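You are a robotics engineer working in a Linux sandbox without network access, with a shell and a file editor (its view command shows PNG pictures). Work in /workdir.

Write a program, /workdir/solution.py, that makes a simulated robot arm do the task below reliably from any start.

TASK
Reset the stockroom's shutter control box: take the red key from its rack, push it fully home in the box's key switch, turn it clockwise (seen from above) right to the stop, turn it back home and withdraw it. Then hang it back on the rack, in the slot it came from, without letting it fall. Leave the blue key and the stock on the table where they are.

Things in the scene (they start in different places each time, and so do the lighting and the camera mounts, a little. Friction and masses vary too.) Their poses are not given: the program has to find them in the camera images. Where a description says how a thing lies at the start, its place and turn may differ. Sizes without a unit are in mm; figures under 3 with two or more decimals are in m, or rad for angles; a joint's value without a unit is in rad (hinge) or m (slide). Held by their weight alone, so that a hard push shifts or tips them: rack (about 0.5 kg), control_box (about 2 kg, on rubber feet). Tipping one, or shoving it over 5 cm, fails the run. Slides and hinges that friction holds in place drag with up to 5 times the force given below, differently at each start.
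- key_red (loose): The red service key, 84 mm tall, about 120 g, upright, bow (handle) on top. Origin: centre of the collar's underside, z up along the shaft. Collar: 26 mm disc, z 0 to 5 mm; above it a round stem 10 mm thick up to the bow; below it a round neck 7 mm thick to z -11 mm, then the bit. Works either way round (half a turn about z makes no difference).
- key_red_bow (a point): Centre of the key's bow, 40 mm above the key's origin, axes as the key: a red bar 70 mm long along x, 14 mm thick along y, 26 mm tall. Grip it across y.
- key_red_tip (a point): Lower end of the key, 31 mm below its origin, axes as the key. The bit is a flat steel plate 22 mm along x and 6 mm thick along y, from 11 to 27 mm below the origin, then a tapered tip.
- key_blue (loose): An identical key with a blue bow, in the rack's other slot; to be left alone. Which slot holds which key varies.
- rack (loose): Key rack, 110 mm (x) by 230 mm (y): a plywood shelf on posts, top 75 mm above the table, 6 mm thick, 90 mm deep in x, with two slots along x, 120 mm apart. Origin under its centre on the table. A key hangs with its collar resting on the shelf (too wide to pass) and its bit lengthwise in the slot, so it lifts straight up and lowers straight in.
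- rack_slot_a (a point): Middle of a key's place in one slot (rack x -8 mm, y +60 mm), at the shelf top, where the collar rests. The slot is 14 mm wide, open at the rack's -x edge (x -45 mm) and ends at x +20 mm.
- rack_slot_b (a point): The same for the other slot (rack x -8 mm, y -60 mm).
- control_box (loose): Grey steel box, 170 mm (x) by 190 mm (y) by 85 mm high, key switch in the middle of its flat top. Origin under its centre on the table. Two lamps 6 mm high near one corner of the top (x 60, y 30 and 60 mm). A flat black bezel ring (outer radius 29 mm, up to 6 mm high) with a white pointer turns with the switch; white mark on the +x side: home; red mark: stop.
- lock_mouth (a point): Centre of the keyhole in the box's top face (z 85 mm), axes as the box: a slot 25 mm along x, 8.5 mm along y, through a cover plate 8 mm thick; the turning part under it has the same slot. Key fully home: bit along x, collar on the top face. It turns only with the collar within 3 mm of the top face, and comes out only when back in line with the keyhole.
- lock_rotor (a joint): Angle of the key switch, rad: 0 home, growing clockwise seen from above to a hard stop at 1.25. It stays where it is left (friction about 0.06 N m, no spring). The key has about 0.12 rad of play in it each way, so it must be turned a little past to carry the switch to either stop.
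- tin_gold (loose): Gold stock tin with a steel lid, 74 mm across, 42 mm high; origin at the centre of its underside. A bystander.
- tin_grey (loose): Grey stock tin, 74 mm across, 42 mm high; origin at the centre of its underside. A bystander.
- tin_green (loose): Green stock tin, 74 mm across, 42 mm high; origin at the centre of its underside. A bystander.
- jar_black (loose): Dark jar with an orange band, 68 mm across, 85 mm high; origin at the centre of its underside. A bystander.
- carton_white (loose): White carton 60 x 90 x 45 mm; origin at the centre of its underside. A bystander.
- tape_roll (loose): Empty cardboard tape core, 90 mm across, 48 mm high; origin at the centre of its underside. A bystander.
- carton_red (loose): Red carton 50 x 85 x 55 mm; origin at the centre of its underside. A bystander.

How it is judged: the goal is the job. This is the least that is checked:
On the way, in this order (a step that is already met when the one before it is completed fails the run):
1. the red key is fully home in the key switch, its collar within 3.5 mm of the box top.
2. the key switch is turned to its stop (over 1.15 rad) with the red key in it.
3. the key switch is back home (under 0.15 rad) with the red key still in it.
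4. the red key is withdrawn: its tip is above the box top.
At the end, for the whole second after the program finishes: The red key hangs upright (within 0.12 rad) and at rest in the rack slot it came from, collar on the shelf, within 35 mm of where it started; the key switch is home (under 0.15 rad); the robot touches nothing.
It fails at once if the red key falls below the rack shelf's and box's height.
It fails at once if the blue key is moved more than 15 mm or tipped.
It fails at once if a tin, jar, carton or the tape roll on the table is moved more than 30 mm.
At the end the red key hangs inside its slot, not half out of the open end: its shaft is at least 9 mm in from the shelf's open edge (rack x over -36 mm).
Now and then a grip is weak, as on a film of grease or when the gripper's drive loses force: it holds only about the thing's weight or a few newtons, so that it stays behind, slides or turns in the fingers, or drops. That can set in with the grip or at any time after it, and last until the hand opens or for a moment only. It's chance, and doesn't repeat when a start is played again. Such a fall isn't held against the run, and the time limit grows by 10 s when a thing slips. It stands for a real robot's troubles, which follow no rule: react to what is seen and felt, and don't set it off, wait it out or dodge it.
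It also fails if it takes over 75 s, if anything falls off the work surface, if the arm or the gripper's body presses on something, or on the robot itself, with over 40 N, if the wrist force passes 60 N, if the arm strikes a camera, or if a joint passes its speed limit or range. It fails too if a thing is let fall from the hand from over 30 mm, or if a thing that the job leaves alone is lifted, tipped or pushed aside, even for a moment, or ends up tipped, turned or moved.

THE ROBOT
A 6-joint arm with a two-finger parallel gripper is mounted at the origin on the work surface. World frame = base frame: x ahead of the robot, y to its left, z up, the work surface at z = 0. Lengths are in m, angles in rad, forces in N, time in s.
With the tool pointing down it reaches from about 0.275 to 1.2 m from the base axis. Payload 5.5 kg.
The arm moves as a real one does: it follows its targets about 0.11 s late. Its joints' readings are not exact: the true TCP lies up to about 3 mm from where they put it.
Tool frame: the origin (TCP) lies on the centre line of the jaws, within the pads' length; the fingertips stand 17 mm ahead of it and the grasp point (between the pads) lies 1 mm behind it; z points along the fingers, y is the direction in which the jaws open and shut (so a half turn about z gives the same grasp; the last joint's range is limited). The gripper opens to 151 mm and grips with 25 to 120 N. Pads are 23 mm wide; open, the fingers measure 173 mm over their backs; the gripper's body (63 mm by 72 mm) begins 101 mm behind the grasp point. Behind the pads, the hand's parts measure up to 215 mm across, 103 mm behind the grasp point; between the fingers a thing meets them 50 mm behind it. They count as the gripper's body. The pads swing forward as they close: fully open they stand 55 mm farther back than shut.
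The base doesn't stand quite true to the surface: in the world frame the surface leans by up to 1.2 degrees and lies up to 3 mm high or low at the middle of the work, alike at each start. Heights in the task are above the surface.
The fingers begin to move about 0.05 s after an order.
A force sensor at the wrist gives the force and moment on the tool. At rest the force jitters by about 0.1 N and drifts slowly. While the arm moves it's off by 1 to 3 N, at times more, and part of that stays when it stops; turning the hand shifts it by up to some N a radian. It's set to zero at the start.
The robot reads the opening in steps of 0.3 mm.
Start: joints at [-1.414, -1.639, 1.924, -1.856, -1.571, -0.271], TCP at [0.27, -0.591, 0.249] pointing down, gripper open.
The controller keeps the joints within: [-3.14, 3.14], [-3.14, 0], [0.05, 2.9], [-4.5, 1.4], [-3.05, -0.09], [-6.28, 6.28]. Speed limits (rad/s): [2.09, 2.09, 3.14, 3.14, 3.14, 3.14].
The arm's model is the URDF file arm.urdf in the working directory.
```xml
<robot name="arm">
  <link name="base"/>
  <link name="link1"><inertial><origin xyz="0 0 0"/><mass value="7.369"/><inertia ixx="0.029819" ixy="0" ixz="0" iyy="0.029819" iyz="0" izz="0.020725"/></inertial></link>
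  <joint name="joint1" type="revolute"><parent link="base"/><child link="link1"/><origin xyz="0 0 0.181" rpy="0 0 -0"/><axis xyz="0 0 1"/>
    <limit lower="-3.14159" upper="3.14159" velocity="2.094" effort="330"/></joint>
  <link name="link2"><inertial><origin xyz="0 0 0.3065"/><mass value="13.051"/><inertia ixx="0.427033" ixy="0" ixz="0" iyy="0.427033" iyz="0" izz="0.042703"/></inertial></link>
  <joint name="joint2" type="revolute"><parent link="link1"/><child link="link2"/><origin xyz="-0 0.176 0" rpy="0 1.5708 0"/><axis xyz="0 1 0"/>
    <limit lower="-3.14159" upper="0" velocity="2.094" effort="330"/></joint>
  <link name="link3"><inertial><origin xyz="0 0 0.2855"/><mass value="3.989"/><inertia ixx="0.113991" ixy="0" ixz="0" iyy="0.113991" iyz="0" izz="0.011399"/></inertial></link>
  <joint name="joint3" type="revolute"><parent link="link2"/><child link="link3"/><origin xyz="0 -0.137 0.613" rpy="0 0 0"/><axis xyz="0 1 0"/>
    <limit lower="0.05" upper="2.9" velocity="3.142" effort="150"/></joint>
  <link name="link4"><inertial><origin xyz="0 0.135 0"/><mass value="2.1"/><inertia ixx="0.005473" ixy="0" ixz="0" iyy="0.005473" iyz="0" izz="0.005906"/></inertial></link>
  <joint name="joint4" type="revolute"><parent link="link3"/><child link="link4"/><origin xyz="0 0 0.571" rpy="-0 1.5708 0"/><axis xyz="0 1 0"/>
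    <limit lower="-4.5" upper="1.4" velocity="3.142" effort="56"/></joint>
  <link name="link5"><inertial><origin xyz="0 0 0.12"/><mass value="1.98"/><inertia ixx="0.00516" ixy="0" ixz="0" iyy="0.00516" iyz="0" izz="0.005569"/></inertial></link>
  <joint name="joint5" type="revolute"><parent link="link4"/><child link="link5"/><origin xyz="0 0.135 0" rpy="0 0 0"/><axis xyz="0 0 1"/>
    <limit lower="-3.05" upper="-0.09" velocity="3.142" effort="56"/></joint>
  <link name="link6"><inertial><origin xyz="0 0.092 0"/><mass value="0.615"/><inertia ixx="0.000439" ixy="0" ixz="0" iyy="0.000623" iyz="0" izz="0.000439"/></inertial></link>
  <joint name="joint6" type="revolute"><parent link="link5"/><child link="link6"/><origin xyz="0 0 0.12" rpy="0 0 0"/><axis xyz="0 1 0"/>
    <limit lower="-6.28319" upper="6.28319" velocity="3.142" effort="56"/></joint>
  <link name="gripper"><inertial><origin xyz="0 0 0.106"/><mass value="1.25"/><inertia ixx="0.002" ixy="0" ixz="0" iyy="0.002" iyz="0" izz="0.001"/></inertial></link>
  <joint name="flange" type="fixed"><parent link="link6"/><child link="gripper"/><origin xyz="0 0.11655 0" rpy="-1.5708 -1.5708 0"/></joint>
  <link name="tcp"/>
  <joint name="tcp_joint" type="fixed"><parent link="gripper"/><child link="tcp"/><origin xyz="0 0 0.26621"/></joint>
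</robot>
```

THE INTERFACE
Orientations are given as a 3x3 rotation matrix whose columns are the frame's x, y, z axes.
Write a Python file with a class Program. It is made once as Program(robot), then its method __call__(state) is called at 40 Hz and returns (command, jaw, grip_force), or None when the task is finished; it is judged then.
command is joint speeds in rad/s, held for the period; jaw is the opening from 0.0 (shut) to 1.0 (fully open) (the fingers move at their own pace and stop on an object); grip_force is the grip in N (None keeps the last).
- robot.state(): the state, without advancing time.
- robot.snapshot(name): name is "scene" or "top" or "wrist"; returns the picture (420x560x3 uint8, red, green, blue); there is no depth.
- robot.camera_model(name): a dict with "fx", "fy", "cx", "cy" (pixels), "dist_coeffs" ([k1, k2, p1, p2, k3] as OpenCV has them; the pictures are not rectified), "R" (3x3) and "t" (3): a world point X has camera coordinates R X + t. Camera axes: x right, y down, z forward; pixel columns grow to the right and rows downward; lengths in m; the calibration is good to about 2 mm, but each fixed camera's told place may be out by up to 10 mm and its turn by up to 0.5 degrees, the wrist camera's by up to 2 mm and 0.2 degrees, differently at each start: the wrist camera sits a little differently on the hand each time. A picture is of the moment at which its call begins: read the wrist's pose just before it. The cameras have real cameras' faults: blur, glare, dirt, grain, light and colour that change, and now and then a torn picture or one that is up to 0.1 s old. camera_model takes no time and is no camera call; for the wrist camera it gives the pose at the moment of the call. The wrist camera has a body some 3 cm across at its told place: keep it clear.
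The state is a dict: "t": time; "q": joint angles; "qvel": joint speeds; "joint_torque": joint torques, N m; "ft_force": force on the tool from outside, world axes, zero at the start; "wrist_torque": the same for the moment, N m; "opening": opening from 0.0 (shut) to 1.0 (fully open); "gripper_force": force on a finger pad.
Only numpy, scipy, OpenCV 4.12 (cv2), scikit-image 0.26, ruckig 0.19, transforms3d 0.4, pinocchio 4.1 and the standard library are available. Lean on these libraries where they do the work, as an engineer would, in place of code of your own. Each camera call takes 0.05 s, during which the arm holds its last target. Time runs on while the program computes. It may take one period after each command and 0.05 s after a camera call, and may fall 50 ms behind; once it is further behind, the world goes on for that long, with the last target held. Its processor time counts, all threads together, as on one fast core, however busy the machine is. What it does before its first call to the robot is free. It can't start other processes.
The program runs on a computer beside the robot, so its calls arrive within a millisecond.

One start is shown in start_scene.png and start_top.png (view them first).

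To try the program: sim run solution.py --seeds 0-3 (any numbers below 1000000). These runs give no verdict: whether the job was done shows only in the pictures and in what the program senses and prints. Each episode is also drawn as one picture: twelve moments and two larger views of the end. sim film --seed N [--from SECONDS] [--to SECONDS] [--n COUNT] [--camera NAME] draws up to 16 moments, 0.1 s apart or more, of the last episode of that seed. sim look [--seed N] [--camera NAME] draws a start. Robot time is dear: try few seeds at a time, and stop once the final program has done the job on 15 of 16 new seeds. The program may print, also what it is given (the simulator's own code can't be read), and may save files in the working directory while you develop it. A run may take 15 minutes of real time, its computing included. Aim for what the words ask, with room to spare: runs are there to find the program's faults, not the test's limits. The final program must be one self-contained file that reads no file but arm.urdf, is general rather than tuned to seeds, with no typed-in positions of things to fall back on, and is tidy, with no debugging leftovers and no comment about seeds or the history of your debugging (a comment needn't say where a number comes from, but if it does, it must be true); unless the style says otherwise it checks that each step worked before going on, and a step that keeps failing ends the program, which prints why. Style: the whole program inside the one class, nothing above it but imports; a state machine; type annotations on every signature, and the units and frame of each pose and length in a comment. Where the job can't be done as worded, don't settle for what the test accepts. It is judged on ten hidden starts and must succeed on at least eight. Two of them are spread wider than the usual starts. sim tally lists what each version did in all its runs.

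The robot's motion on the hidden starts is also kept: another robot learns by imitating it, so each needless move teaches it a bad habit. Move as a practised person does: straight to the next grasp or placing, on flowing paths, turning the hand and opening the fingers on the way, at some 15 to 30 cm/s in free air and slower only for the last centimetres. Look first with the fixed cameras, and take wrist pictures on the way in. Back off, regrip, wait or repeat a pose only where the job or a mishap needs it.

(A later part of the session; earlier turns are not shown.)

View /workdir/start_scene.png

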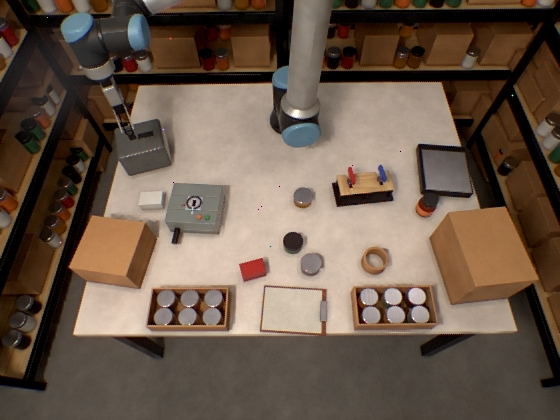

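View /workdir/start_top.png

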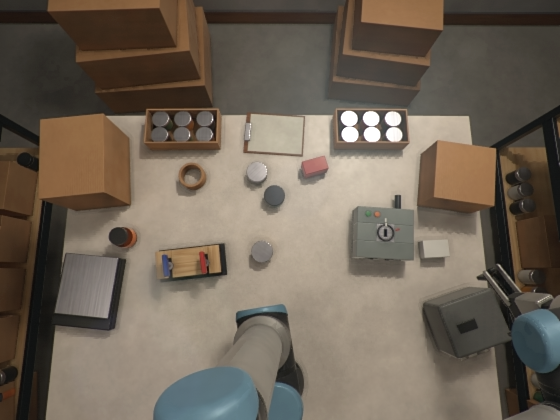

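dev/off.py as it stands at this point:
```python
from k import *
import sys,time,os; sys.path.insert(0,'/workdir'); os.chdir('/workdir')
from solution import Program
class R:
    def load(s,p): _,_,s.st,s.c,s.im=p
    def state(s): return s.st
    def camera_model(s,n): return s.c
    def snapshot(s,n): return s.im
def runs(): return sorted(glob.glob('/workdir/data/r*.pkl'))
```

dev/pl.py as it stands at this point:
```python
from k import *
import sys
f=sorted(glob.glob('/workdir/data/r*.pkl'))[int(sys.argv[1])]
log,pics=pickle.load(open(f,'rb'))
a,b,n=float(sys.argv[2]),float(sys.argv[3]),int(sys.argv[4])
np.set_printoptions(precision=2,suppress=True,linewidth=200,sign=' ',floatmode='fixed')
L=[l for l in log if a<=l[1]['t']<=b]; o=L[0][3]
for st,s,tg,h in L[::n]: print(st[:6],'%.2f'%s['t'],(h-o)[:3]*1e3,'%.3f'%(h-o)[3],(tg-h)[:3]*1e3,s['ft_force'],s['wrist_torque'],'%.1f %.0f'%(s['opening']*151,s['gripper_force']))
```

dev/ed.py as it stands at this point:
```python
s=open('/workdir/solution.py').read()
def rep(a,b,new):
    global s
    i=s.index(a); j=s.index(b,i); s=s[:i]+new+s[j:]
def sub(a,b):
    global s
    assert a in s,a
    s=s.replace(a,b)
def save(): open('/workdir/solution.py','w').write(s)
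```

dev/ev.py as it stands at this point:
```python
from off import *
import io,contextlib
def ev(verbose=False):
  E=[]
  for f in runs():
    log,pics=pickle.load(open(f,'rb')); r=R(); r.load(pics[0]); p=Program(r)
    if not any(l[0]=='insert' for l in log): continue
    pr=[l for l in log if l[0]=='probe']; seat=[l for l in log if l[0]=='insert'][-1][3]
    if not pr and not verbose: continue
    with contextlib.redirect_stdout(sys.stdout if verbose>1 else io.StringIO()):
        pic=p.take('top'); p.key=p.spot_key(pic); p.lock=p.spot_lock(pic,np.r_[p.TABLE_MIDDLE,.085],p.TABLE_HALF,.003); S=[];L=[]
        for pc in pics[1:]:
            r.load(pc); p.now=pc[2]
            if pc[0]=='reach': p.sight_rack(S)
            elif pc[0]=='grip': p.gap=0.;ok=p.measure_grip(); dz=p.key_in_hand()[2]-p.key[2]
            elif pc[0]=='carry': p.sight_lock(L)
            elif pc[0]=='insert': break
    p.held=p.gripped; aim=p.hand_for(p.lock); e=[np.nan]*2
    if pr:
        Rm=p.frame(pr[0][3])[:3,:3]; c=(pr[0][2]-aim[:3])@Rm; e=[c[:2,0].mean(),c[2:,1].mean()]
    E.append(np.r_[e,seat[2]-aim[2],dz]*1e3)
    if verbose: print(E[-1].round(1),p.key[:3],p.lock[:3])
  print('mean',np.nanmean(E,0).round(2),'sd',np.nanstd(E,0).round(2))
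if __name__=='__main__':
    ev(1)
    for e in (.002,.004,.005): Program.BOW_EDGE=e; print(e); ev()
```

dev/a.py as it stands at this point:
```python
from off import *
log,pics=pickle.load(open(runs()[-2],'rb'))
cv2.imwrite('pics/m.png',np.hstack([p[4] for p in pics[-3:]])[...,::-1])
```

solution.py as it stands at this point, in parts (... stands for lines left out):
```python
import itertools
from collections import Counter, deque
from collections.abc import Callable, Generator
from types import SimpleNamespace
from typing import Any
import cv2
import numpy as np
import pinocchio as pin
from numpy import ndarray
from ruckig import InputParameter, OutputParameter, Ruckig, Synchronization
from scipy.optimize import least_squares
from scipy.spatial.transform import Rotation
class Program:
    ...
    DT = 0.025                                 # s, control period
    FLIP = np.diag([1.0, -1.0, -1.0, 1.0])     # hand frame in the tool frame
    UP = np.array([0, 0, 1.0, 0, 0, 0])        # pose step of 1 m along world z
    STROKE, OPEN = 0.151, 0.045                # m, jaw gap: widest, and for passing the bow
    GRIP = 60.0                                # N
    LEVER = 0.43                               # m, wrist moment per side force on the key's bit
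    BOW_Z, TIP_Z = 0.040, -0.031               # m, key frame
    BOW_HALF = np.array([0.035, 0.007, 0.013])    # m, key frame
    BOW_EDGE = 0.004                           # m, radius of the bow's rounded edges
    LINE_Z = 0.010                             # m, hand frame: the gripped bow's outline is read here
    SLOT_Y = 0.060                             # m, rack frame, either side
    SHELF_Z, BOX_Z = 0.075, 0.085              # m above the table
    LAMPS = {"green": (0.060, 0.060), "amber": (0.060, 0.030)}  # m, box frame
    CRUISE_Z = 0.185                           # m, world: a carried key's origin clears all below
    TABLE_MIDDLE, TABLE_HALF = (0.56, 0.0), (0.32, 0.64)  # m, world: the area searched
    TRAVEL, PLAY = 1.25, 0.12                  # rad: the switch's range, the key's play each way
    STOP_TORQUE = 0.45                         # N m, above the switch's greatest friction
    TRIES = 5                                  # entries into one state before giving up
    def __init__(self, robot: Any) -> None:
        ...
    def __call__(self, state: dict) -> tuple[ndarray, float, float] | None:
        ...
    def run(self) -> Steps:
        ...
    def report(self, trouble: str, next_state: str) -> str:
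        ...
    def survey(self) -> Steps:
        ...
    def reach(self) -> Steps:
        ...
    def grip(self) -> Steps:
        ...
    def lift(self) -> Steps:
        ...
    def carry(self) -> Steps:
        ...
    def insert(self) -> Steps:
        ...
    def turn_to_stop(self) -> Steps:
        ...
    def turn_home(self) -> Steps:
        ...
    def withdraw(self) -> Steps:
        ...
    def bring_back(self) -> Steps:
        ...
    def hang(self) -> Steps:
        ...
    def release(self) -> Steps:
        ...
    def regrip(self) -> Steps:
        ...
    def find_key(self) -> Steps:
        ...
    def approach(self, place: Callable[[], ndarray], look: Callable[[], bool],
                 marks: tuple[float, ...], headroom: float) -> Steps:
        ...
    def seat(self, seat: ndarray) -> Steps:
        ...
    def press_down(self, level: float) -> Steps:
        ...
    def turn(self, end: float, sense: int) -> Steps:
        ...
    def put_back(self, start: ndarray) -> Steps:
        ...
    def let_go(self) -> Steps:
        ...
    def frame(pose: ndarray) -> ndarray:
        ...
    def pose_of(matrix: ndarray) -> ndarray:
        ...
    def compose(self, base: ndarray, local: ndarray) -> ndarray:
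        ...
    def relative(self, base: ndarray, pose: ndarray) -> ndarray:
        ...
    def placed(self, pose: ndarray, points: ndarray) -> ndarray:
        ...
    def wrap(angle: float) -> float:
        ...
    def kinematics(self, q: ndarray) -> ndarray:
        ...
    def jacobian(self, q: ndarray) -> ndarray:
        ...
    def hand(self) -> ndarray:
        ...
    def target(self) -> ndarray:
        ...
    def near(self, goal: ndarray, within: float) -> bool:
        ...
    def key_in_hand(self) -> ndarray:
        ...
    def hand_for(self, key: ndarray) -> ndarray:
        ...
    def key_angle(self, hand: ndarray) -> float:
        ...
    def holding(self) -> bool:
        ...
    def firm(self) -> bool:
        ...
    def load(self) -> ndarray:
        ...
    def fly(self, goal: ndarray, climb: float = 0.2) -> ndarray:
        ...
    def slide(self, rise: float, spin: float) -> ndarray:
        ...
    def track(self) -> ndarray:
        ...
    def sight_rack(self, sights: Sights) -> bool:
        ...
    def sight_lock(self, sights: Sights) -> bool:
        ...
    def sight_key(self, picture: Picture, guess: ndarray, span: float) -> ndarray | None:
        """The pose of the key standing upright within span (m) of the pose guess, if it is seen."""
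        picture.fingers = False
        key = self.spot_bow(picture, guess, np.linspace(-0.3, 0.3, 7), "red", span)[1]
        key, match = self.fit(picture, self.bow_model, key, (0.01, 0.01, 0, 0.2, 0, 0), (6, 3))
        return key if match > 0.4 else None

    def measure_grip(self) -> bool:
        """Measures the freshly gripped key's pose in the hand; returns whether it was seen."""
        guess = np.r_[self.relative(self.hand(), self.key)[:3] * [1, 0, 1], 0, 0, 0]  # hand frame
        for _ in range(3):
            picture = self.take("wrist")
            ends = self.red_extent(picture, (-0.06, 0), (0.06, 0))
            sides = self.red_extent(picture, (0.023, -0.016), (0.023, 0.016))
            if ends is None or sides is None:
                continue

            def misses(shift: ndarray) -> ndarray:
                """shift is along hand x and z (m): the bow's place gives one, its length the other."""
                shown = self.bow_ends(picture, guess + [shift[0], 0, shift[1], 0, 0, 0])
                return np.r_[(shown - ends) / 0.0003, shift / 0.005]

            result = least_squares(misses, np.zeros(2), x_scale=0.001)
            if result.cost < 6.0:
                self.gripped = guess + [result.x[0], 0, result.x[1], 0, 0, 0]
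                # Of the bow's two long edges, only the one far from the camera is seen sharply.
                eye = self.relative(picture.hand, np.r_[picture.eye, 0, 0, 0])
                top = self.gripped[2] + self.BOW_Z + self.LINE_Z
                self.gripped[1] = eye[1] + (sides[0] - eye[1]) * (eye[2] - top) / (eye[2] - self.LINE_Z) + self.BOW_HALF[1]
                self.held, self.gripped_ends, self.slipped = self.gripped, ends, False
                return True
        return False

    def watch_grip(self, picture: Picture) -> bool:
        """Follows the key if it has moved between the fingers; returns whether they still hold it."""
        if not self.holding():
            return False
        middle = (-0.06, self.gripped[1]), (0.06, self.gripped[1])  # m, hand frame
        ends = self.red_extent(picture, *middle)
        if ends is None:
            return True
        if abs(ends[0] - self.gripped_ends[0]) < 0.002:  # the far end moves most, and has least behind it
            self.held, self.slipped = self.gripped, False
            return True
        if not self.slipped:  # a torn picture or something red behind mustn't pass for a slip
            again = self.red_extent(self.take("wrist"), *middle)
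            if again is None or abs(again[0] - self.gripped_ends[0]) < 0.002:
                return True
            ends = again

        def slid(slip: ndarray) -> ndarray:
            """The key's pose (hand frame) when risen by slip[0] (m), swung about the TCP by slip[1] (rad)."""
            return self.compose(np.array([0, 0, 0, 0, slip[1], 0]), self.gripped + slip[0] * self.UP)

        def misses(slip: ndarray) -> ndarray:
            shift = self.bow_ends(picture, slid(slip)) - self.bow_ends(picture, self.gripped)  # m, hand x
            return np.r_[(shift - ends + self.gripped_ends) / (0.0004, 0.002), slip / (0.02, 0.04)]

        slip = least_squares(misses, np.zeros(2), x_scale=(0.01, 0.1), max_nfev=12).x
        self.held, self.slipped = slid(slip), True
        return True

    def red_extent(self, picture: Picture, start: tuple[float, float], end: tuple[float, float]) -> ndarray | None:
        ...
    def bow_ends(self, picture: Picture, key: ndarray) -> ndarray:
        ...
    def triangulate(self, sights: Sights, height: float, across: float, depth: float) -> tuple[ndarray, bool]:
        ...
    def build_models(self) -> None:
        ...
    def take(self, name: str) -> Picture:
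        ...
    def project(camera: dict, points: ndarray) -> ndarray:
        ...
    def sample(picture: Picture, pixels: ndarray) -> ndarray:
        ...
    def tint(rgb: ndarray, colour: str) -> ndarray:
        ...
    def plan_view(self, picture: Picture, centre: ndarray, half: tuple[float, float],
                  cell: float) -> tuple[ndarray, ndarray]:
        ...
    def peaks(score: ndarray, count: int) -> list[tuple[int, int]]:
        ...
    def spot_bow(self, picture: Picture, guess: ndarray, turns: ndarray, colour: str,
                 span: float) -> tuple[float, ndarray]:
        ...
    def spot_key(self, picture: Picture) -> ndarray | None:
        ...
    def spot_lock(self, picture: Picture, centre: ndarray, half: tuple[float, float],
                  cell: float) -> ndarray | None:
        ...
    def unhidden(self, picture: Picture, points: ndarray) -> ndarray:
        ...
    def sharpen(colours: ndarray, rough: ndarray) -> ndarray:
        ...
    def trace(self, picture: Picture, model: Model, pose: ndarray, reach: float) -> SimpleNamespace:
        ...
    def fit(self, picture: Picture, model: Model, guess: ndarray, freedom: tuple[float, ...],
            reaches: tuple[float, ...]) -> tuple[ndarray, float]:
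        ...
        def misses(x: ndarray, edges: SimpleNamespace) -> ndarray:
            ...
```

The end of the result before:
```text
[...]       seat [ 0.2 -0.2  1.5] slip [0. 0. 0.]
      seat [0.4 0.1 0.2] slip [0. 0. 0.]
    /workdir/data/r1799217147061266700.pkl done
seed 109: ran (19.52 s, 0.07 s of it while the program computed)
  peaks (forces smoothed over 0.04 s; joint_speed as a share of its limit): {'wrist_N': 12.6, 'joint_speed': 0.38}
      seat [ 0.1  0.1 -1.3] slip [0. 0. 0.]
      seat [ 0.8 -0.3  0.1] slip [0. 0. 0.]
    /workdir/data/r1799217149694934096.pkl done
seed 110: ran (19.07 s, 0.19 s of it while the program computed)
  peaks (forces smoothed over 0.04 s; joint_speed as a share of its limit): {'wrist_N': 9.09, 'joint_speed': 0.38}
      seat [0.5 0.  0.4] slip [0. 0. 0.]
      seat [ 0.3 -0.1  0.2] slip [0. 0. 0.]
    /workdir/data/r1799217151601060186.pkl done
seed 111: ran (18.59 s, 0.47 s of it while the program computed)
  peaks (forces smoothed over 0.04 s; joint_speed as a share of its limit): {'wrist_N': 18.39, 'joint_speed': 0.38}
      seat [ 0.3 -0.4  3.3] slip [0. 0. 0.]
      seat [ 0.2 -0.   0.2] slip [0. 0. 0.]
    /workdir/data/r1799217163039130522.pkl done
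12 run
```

```bash
cd /workdir/dev; cat > a.py <<'E'
from off import *
rows=[]
for f in ('1799217116462196900','1799217121245979534'):
    log,pics=pickle.load(open('data/r%s.pkl'%f,'rb')); r=R(); r.load(pics[0]); p=Program(r); T=[]
    for pc in [x for x in pics if x[0] in('reach','grip','regrip')][2:14]:
        z=cv2.resize(pc[4][150:330,300:352],None,fx=3,fy=3,interpolation=cv2.INTER_CUBIC); cv2.putText(z,'%s %.1f'%(pc[0],pc[2]['t']),(5,20),0,.6,(0,255,255),2); T.append(z)
        r.load(pc); pic=p.take('wrist')
        if pc[0]=='grip': print(pc[2]['t'],pic.hand[:3],p.red_extent(pic,(-.06,0),(.06,0)),p.red_extent(pic,(.023,-.016),(.023,.016)),p.bow_ends(pic,np.array([0,0,-.04,0,0,0])),pc[2]['opening']*151)
    while len(T)<12: T.append(T[0]*0)
    rows.append(np.hstack(T))
cv2.imwrite('pics/m.png',np.vstack(rows)[...,::-1])
E
python a.py
```

View /workdir/pics/m.png

```text
4.55 [0.5999 0.22   0.1144] [-0.0349  0.0341] [-0.0066  0.0084] [-0.0349  0.0401] 11.7195225464191
4.6 [0.6001 0.22   0.1147] [-0.0348  0.034 ] [-0.0066  0.0084] [-0.0349  0.0401] 11.45316976127321
4.65 [0.6001 0.22   0.1147] [-0.0348  0.0339] [-0.0066  0.0083] [-0.0349  0.0401] 11.45316976127321
5.4 [0.5954 0.2212 0.1144] [-0.0299  0.039 ] [-0.0066  0.0089] [-0.0349  0.0401] 11.7195225464191
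5.45 [0.5956 0.2213 0.1147] [-0.0298  0.0388] [-0.0065  0.0089] [-0.0349  0.0401] 11.45316976127321
5.5 [0.5956 0.2213 0.1147] [-0.0298  0.0389] [-0.0065  0.0088] [-0.0349  0.0401] 11.45316976127321
6.075 [0.5955 0.2215 0.1144] [-0.0297  0.0395] [-0.0066  0.009 ] [-0.0349  0.0401] 11.7195225464191
4.55 [0.6209 0.2289 0.1158] [-0.0317  0.0371] [-0.0065  0.0068] [-0.0349  0.0401] 11.7195225464191
4.6 [0.6211 0.229  0.1161] [-0.0316  0.0372] [-0.0064  0.0068] [-0.0349  0.0401] 11.186816976127323
4.65 [0.6211 0.229  0.1161] [-0.0317  0.0372] [-0.0064  0.0068] [-0.0349  0.0401] 11.186816976127323
5.225 [0.6191 0.2284 0.1158] [-0.03    0.0388] [-0.0063  0.0067] [-0.0349  0.0401] 11.7195225464191
5.275 [0.6192 0.2283 0.1161] [-0.0297  0.0389] [-0.0063  0.0066] [-0.0349  0.0401] 11.186816976127323
5.325 [0.6191 0.2283 0.1161] [-0.0296  0.0389] [-0.0064  0.0069] [-0.0349  0.0401] 11.186816976127323
5.9 [0.6183 0.2278 0.1158] [-0.0294  0.0395] [-0.0064  0.0076] [-0.0349  0.0401] 11.7195225464191
```

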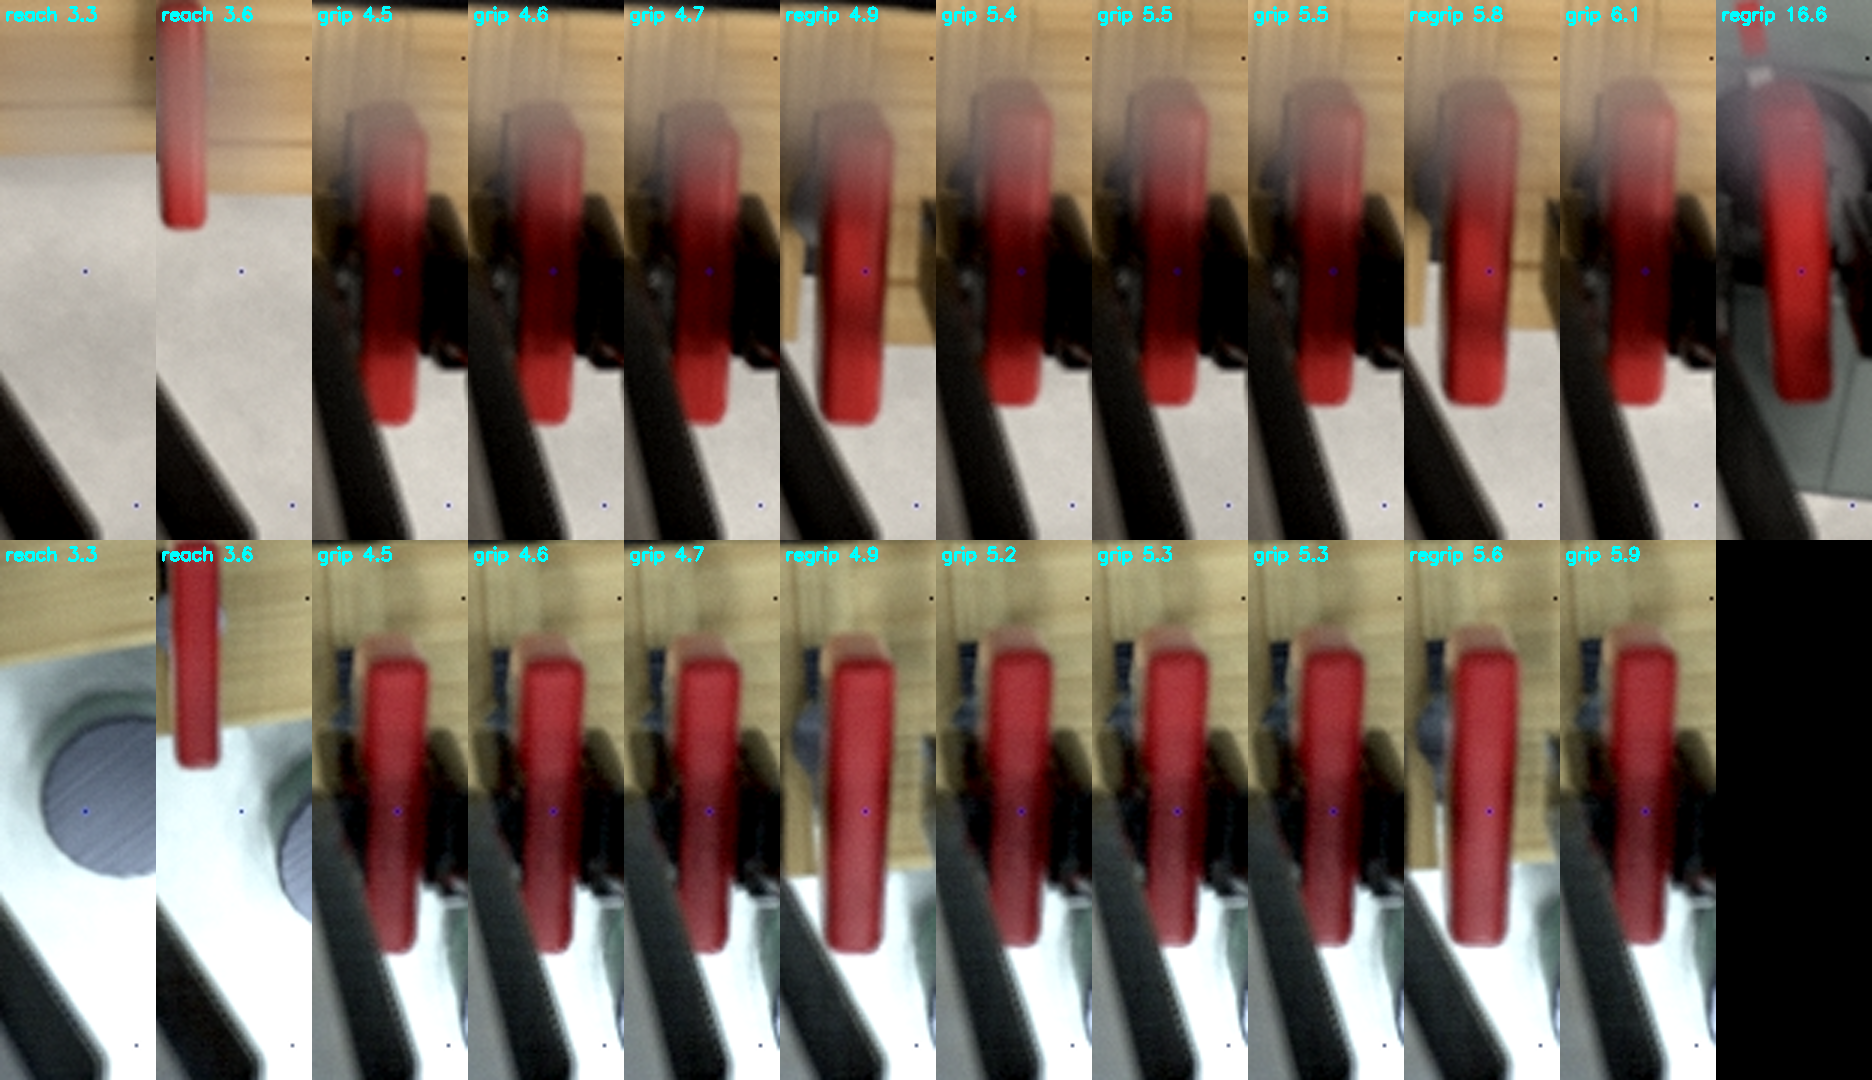

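```bash
cd /workdir/dev; n=$(ls ../data/r*.pkl | grep -n 1799217116462196900 | cut -d: -f1); python pl.py $((n-1)) 11.4 19.2 6 | cut -c1-150; python - <<'E'
from ed import *
rep("    def measure_grip","    def watch_grip",'''    def measure_grip(self) -> bool:
        """Measures the freshly gripped key's pose in the hand; returns whether it was seen."""
        guess = np.r_[self.relative(self.hand(), self.key)[:3] * [1, 0, 1], 0, 0, 0]  # hand frame
        for _ in range(3):
            picture = self.take("wrist")
            ends = self.red_extent(picture, (-0.06, 0), (0.06, 0))
            sides = self.red_extent(picture, (0.02, -0.016), (0.02, 0.016))
            if ends is not None and abs(ends[0] - self.bow_ends(picture, guess)[0]) < 0.010:
                break
        else:
            return False

        def misses(shift: ndarray) -> ndarray:
            """shift is along hand x and z (m). The near end is often lost in reflections."""
            far, near = self.bow_ends(picture, guess + [shift[0], 0, shift[1], 0, 0, 0]) - ends
            return np.array([far / 0.0002, 1.5 * np.tanh(near / self.A), shift[1] / self.B])

        start = np.array([ends[0] - self.bow_ends(picture, guess)[0], 0.0])
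        shift = least_squares(misses, start, x_scale=0.001).x
        key = guess + [shift[0], 0, shift[1], 0, 0, 0]  # hand frame
        if sides is not None:  # of the bow's two long edges, the one far from the camera is sharp
            eye = self.relative(picture.hand, np.r_[picture.eye, 0, 0, 0])  # hand frame
            depth = (eye[2] - key[2] - self.BOW_Z - self.LINE_Z) / (eye[2] - self.LINE_Z)
            key[1] = np.clip(eye[1] + (sides[0] - eye[1]) * depth + self.BOW_HALF[1], -0.003, 0.003)
        self.held, self.gripped, self.gripped_ends, self.slipped = key, key, ends, False
        return True

''')
sub("    LINE_Z =","    A,B=.001,.002\n    LINE_Z =")
save()
E
cat > ev.py <<'E'
from off import *
C=[]
for f in runs():
    log,pics=pickle.load(open(f,'rb')); r=R(); r.load(pics[0]); p=Program(r)
    if not any(l[0]=='insert' for l in log): continue
    pr=[l for l in log if l[0]=='probe']; seat=[l for l in log if l[0]=='insert'][-1][3]
    pic=p.take('top'); p.key=p.spot_key(pic); p.lock=p.spot_lock(pic,np.r_[p.TABLE_MIDDLE,.085],p.TABLE_HALF,.003); S=[];L=[]
    for pc in pics[1:]:
        r.load(pc); p.now=pc[2]
        if pc[0]=='reach': p.sight_rack(S)
        elif pc[0]=='grip': p.gap=0.;g=pc; p.measure_grip()
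        elif pc[0]=='carry': p.sight_lock(L)
        elif pc[0]=='insert': break
    C.append((p,r,g,pr,seat))
for A,B in ((1,.002),(.001,.002),(.001,.003),(.0007,.003)):
  Program.A,Program.B=A,B; E=[]
  for p,r,g,pr,seat in C:
    r.load(g); p.now=g[2]; ok=p.measure_grip(); dz=p.key_in_hand()[2]-p.key[2]; aim=p.hand_for(p.lock); Rm=p.frame(aim)[:3,:3]; e=((seat-aim)[:3]@Rm)[:2]
    if pr: c=(pr[0][2]-aim[:3])@Rm; e=[c[:2,0].mean(),c[2:,1].mean()]
    E.append(np.r_[e,seat[2]-aim[2],dz]*1e3)
    if (A,B)==(.001,.002): print(ok,bool(pr),E[-1].round(1),(p.key[2]-.075+.0076*p.key[1]).round(4),(p.lock[2]-.085+.0076*p.lock[1]).round(4),p.lock[1].round(2))
  print(A,B,'mean',np.mean(E,0).round(2),'sd',np.std(E,0).round(2))
E
python ev.py
```

```text
insert 11.40 [ 0.00  0.00  0.00] 0.000 [-2.26  0.11  0.38] [ 0.16  0.75 -1.04] [ 0.00 -0.06 -0.00] 11.5 60
insert 11.55 [-2.88  0.10 -0.36] 0.000 [-1.66  0.14 -1.33] [-0.61  0.52 -1.62] [-0.01  0.06 -0.01] 11.5 60
insert 11.70 [-4.53  0.30 -1.89] 0.000 [-0.01 -0.06 -1.81] [-0.36  0.30 -0.98] [-0.01  0.02 -0.01] 11.5 60
insert 11.85 [-4.59  0.27 -4.25] 0.000 [ 0.06 -0.02 -2.45] [-0.32  0.45 -1.13] [-0.01  0.01 -0.01] 11.5 60
insert 12.00 [-4.61  0.28 -7.25] 0.000 [ 0.08 -0.04 -2.45] [-0.79  0.41 -0.97] [-0.00  0.01 -0.01] 11.5 60
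insert 12.15 [ -4.60   0.29 -10.31] 0.000 [ 0.07 -0.04 -3.29] [-0.14  0.24 -1.51] [-0.01  0.00 -0.00] 11.5 60
insert 12.30 [ -4.56   0.25 -14.67] 0.000 [ 0.03 -0.01 -5.31] [ 0.58 -0.31 -0.93] [-0.00  0.01 -0.00] 11.5 60
insert 12.45 [ -4.70   0.16 -20.96] 0.000 [-0.01  0.08  0.54] [-5.71  0.09  4.89] [ 0.10  2.66 -0.01] 11.5 61
insert 12.60 [ -5.23   0.01 -21.74] -0.000 [-0.04  0.16 -0.40] [-6.75 -0.54  7.24] [-0.29  2.83 -0.02] 11.5 61
insert 12.75 [ -5.85  -0.01 -23.65] -0.000 [ 0.11  0.07 -4.24] [-5.37 -0.98  1.28] [-0.61  2.19 -0.01] 11.5 60
insert 12.90 [ -6.24  -0.07 -29.03] -0.000 [ 0.10  0.06 -3.85] [-3.78 -1.27 -0.84] [-0.72  1.63 -0.00] 11.5 60
insert 13.05 [ -6.55  -0.10 -33.26] -0.000 [ 0.17  0.00 -1.62] [-2.24 -1.81 -0.45] [-0.64  1.09 -0.02] 11.5 60
insert 13.20 [ -6.66  -0.21 -35.26] -0.000 [ 0.12  0.04 -1.42] [-2.05 -0.68 -0.05] [-0.55  0.88 -0.02] 11.5 60
insert 13.35 [ -6.76  -0.31 -37.02] -0.000 [ 0.10  0.07 -1.46] [-1.70 -1.40 -0.44] [-0.63  0.71 -0.01] 11.5 60
insert 13.50 [ -6.84  -0.40 -38.79] -0.000 [ 0.10  0.08 -1.49] [-1.57 -1.67 -0.75] [-0.68  0.58 -0.02] 11.5 60
insert 13.65 [ -6.89  -0.48 -40.60] -0.000 [ 0.10  0.08 -1.49] [-0.99 -1.08 -0.39] [-0.64  0.47 -0.02] 11.5 60
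insert 13.80 [ -6.92  -0.54 -42.39] -0.000 [ 0.10  0.07 -1.50] [-1.08 -1.20 -0.43] [-0.60  0.40 -0.01] 11.5 60
turn_t 14.00 [ -6.95  -0.59 -44.71] -0.000 [ 0.13  0.02 -0.03] [-0.96 -1.11 -0.84] [-0.57  0.29 -0.01] 11.5 60
turn_t 14.15 [ -6.94  -0.66 -44.71] -0.026 [ 0.27 -0.41  0.61] [-0.09  0.29 -0.73] [-0.08  0.24 -0.00] 11.5 60
turn_t 14.30 [ -6.88  -1.10 -44.27] -0.145 [ 0.29 -0.82  0.45] [-1.91  1.34 -0.24] [ 0.47  0.53  0.05] 11.5 60
turn_t 14.45 [ -6.95  -1.26 -44.45] -0.318 [ 0.35 -1.23  0.76] [ 2.91  5.47 -7.52] [ 2.09 -0.55  0.20] 11.2 60
turn_t 14.60 [ -7.19  -1.58 -44.77] -0.497 [ 0.52 -1.40  1.13] [ 2.13  3.71 -9.14] [ 1.37 -0.68  0.20] 11.2 60
turn_t 14.75 [ -7.39  -2.11 -44.85] -0.677 [ 0.49 -1.44  1.23] [  1.92   3.46 -12.86] [ 1.14 -0.71  0.21] 11.2 60
turn_t 14.90 [ -7.68  -2.69 -44.88] -0.857 [ 0.42 -1.42  1.28] [  1.60   2.82 -12.46] [ 0.91 -0.78  0.20] 11.2 60
turn_t 15.05 [ -8.07  -3.27 -44.90] -1.037 [ 0.37 -1.33  1.30] [  1.59   2.17 -13.22] [ 0.67 -0.82  0.21] 11.2 60
turn_t 15.20 [ -8.49  -3.75 -44.90] -1.197 [ 0.52 -1.10  1.31] [  1.80   1.46 -14.19] [ 0.50 -0.86  0.19] 11.2 60
turn_t 15.35 [ -8.71  -3.99 -44.89] -1.293 [ 0.67 -0.96  1.30] [  1.96   1.38 -14.10] [ 0.43 -0.89  0.17] 11.2 60
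turn_t 15.50 [ -8.78  -4.09 -44.91] -1.347 [ 0.71 -0.94  1.32] [  2.44   0.86 -13.83] [ 0.42 -0.91  0.17] 11.2 60
turn_t 15.65 [ -8.81  -4.18 -44.90] -1.392 [ 0.70 -0.92  1.31] [  2.39   1.44 -13.93] [ 0.39 -0.92  0.18] 11.2 60
turn_t 15.80 [ -8.85  -4.27 -44.90] -1.438 [ 0.70 -0.91  1.31] [  1.82   0.21 -14.66] [ 0.34 -0.94  0.18] 11.2 60
turn_t 15.95 [ -9.00  -4.41 -44.91] -1.482 [ 0.71 -0.85  1.31] [  0.07   0.12 -13.51] [-0.01 -0.14  0.37] 11.2 61
turn_t 16.10 [ -9.21  -4.54 -44.91] -1.528 [ 0.72 -0.80  1.32] [ -0.51   0.15 -13.59] [-0.06 -0.11  0.33] 11.2 61
turn_t 16.25 [ -9.40  -4.62 -44.90] -1.573 [ 0.71 -0.80  1.31] [  0.33  -0.37 -13.28] [-0.06 -0.11  0.35] 11.2 61
turn_t 16.40 [ -9.61  -4.69 -44.91] -1.618 [ 0.71 -0.79  1.32] [ -0.51  -0.27 -13.60] [-0.06 -0.11  0.35] 11.2 61
regrip 16.55 [ -9.41  -5.06 -44.41] -1.662 [ 0.50 -0.41  0.82] [ 0.25 -0.67  0.45] [-0.05 -0.05  0.00] 21.6 0
grip 16.75 [ -8.91  -5.48 -43.59] -1.678 [-0.46  0.79 -1.33] [ 0.11  0.11  0.09] [-0.02 -0.01  0.00] 45.0 0
grip 16.90 [ -9.35  -4.38 -46.60] -1.648 [-1.08  2.18 -8.60] [ 1.00 -0.10  0.96] [-0.01 -0.00 -0.01] 45.0 0
grip 17.05 [-10.65  -1.83 -56.01] -1.609 [-0.56  1.17 -3.01] [ 0.09  0.13 -1.04] [ 0.02  0.01  0.00] 45.0 0
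grip 17.20 [-11.27  -0.66 -58.96] -1.598 [ 0.06 -0.00 -0.06] [ 0.01  0.09  0.27] [ 0.01  0.01  0.01] 30.6 0
turn_t 17.40 [-10.88  -0.85 -58.64] -1.597 [-0.27  0.19 -0.27] [ 0.88  0.41  3.06] [ 0.08 -0.41  0.02] 12.0 60
turn_t 17.55 [-10.80  -0.87 -58.56] -1.616 [-0.01  0.16 -0.14] [ 2.53 -0.86  0.24] [-0.30 -0.86  0.05] 12.0 59
regrip 17.70 [-10.76  -0.74 -58.67] -1.657 [-0.01  0.03 -0.03] [ 0.21  0.14 -0.55] [-0.00  0.01 -0.00] 22.4 0
grip 17.90 [-10.77  -0.74 -58.66] -1.673 [ 0.05 -0.09  1.27] [-0.18  0.04 -0.08] [-0.00 -0.01  0.01] 45.0 0
grip 18.05 [-10.85  -0.82 -56.13] -1.635 [ 0.23 -0.23  4.88] [ 0.87 -1.11 -1.03] [-0.00  0.00  0.01] 45.0 0
grip 18.20 [-10.50  -1.18 -51.36] -1.577 [-0.02 -0.07  0.48] [-0.29 -0.04  0.04] [-0.01 -0.00  0.01] 45.0 0
grip 18.35 [-10.48  -1.29 -50.84] -1.558 [-0.03  0.02 -0.04] [-0.17 -0.19 -0.14] [-0.01  0.00  0.00] 26.6 0
turn_t 18.55 [-10.18  -1.50 -50.42] -1.556 [-0.27  0.25 -0.29] [ 0.09  0.24  4.19] [ 0.11 -0.07  0.00] 11.5 60
turn_t 18.70 [-10.17  -1.42 -50.37] -1.581 [-0.04  0.13 -0.16] [ 0.64 -0.29  1.99] [-0.07 -0.05  0.02] 11.5 60
regrip 18.85 [-10.09  -1.39 -50.34] -1.625 [ 0.10  0.07 -0.12] [-0.02  0.35  1.45] [-0.05  0.03  0.08] 11.5 60
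regrip 19.00 [-10.03  -1.31 -50.48] -1.667 [ 0.03 -0.01  0.03] [ 0.17  0.03 -0.54] [-0.00  0.00  0.01] 25.8 0
Traceback (most recent call last):
  File "/workdir/dev/ev.py", line 10, in <module>
    if pc[0]=='reach': p.sight_rack(S)
                       ~~~~~~~~~~~~^^^
  File "/workdir/solution.py", line 490, in sight_rack
    key = self.sight_key(picture, np.r_[self.key[:2], self.SHELF_Z, self.key[3:]], 0.04)
                                        ~~~~~~~~^^^^
TypeError: 'NoneType' object is not subscriptable
```

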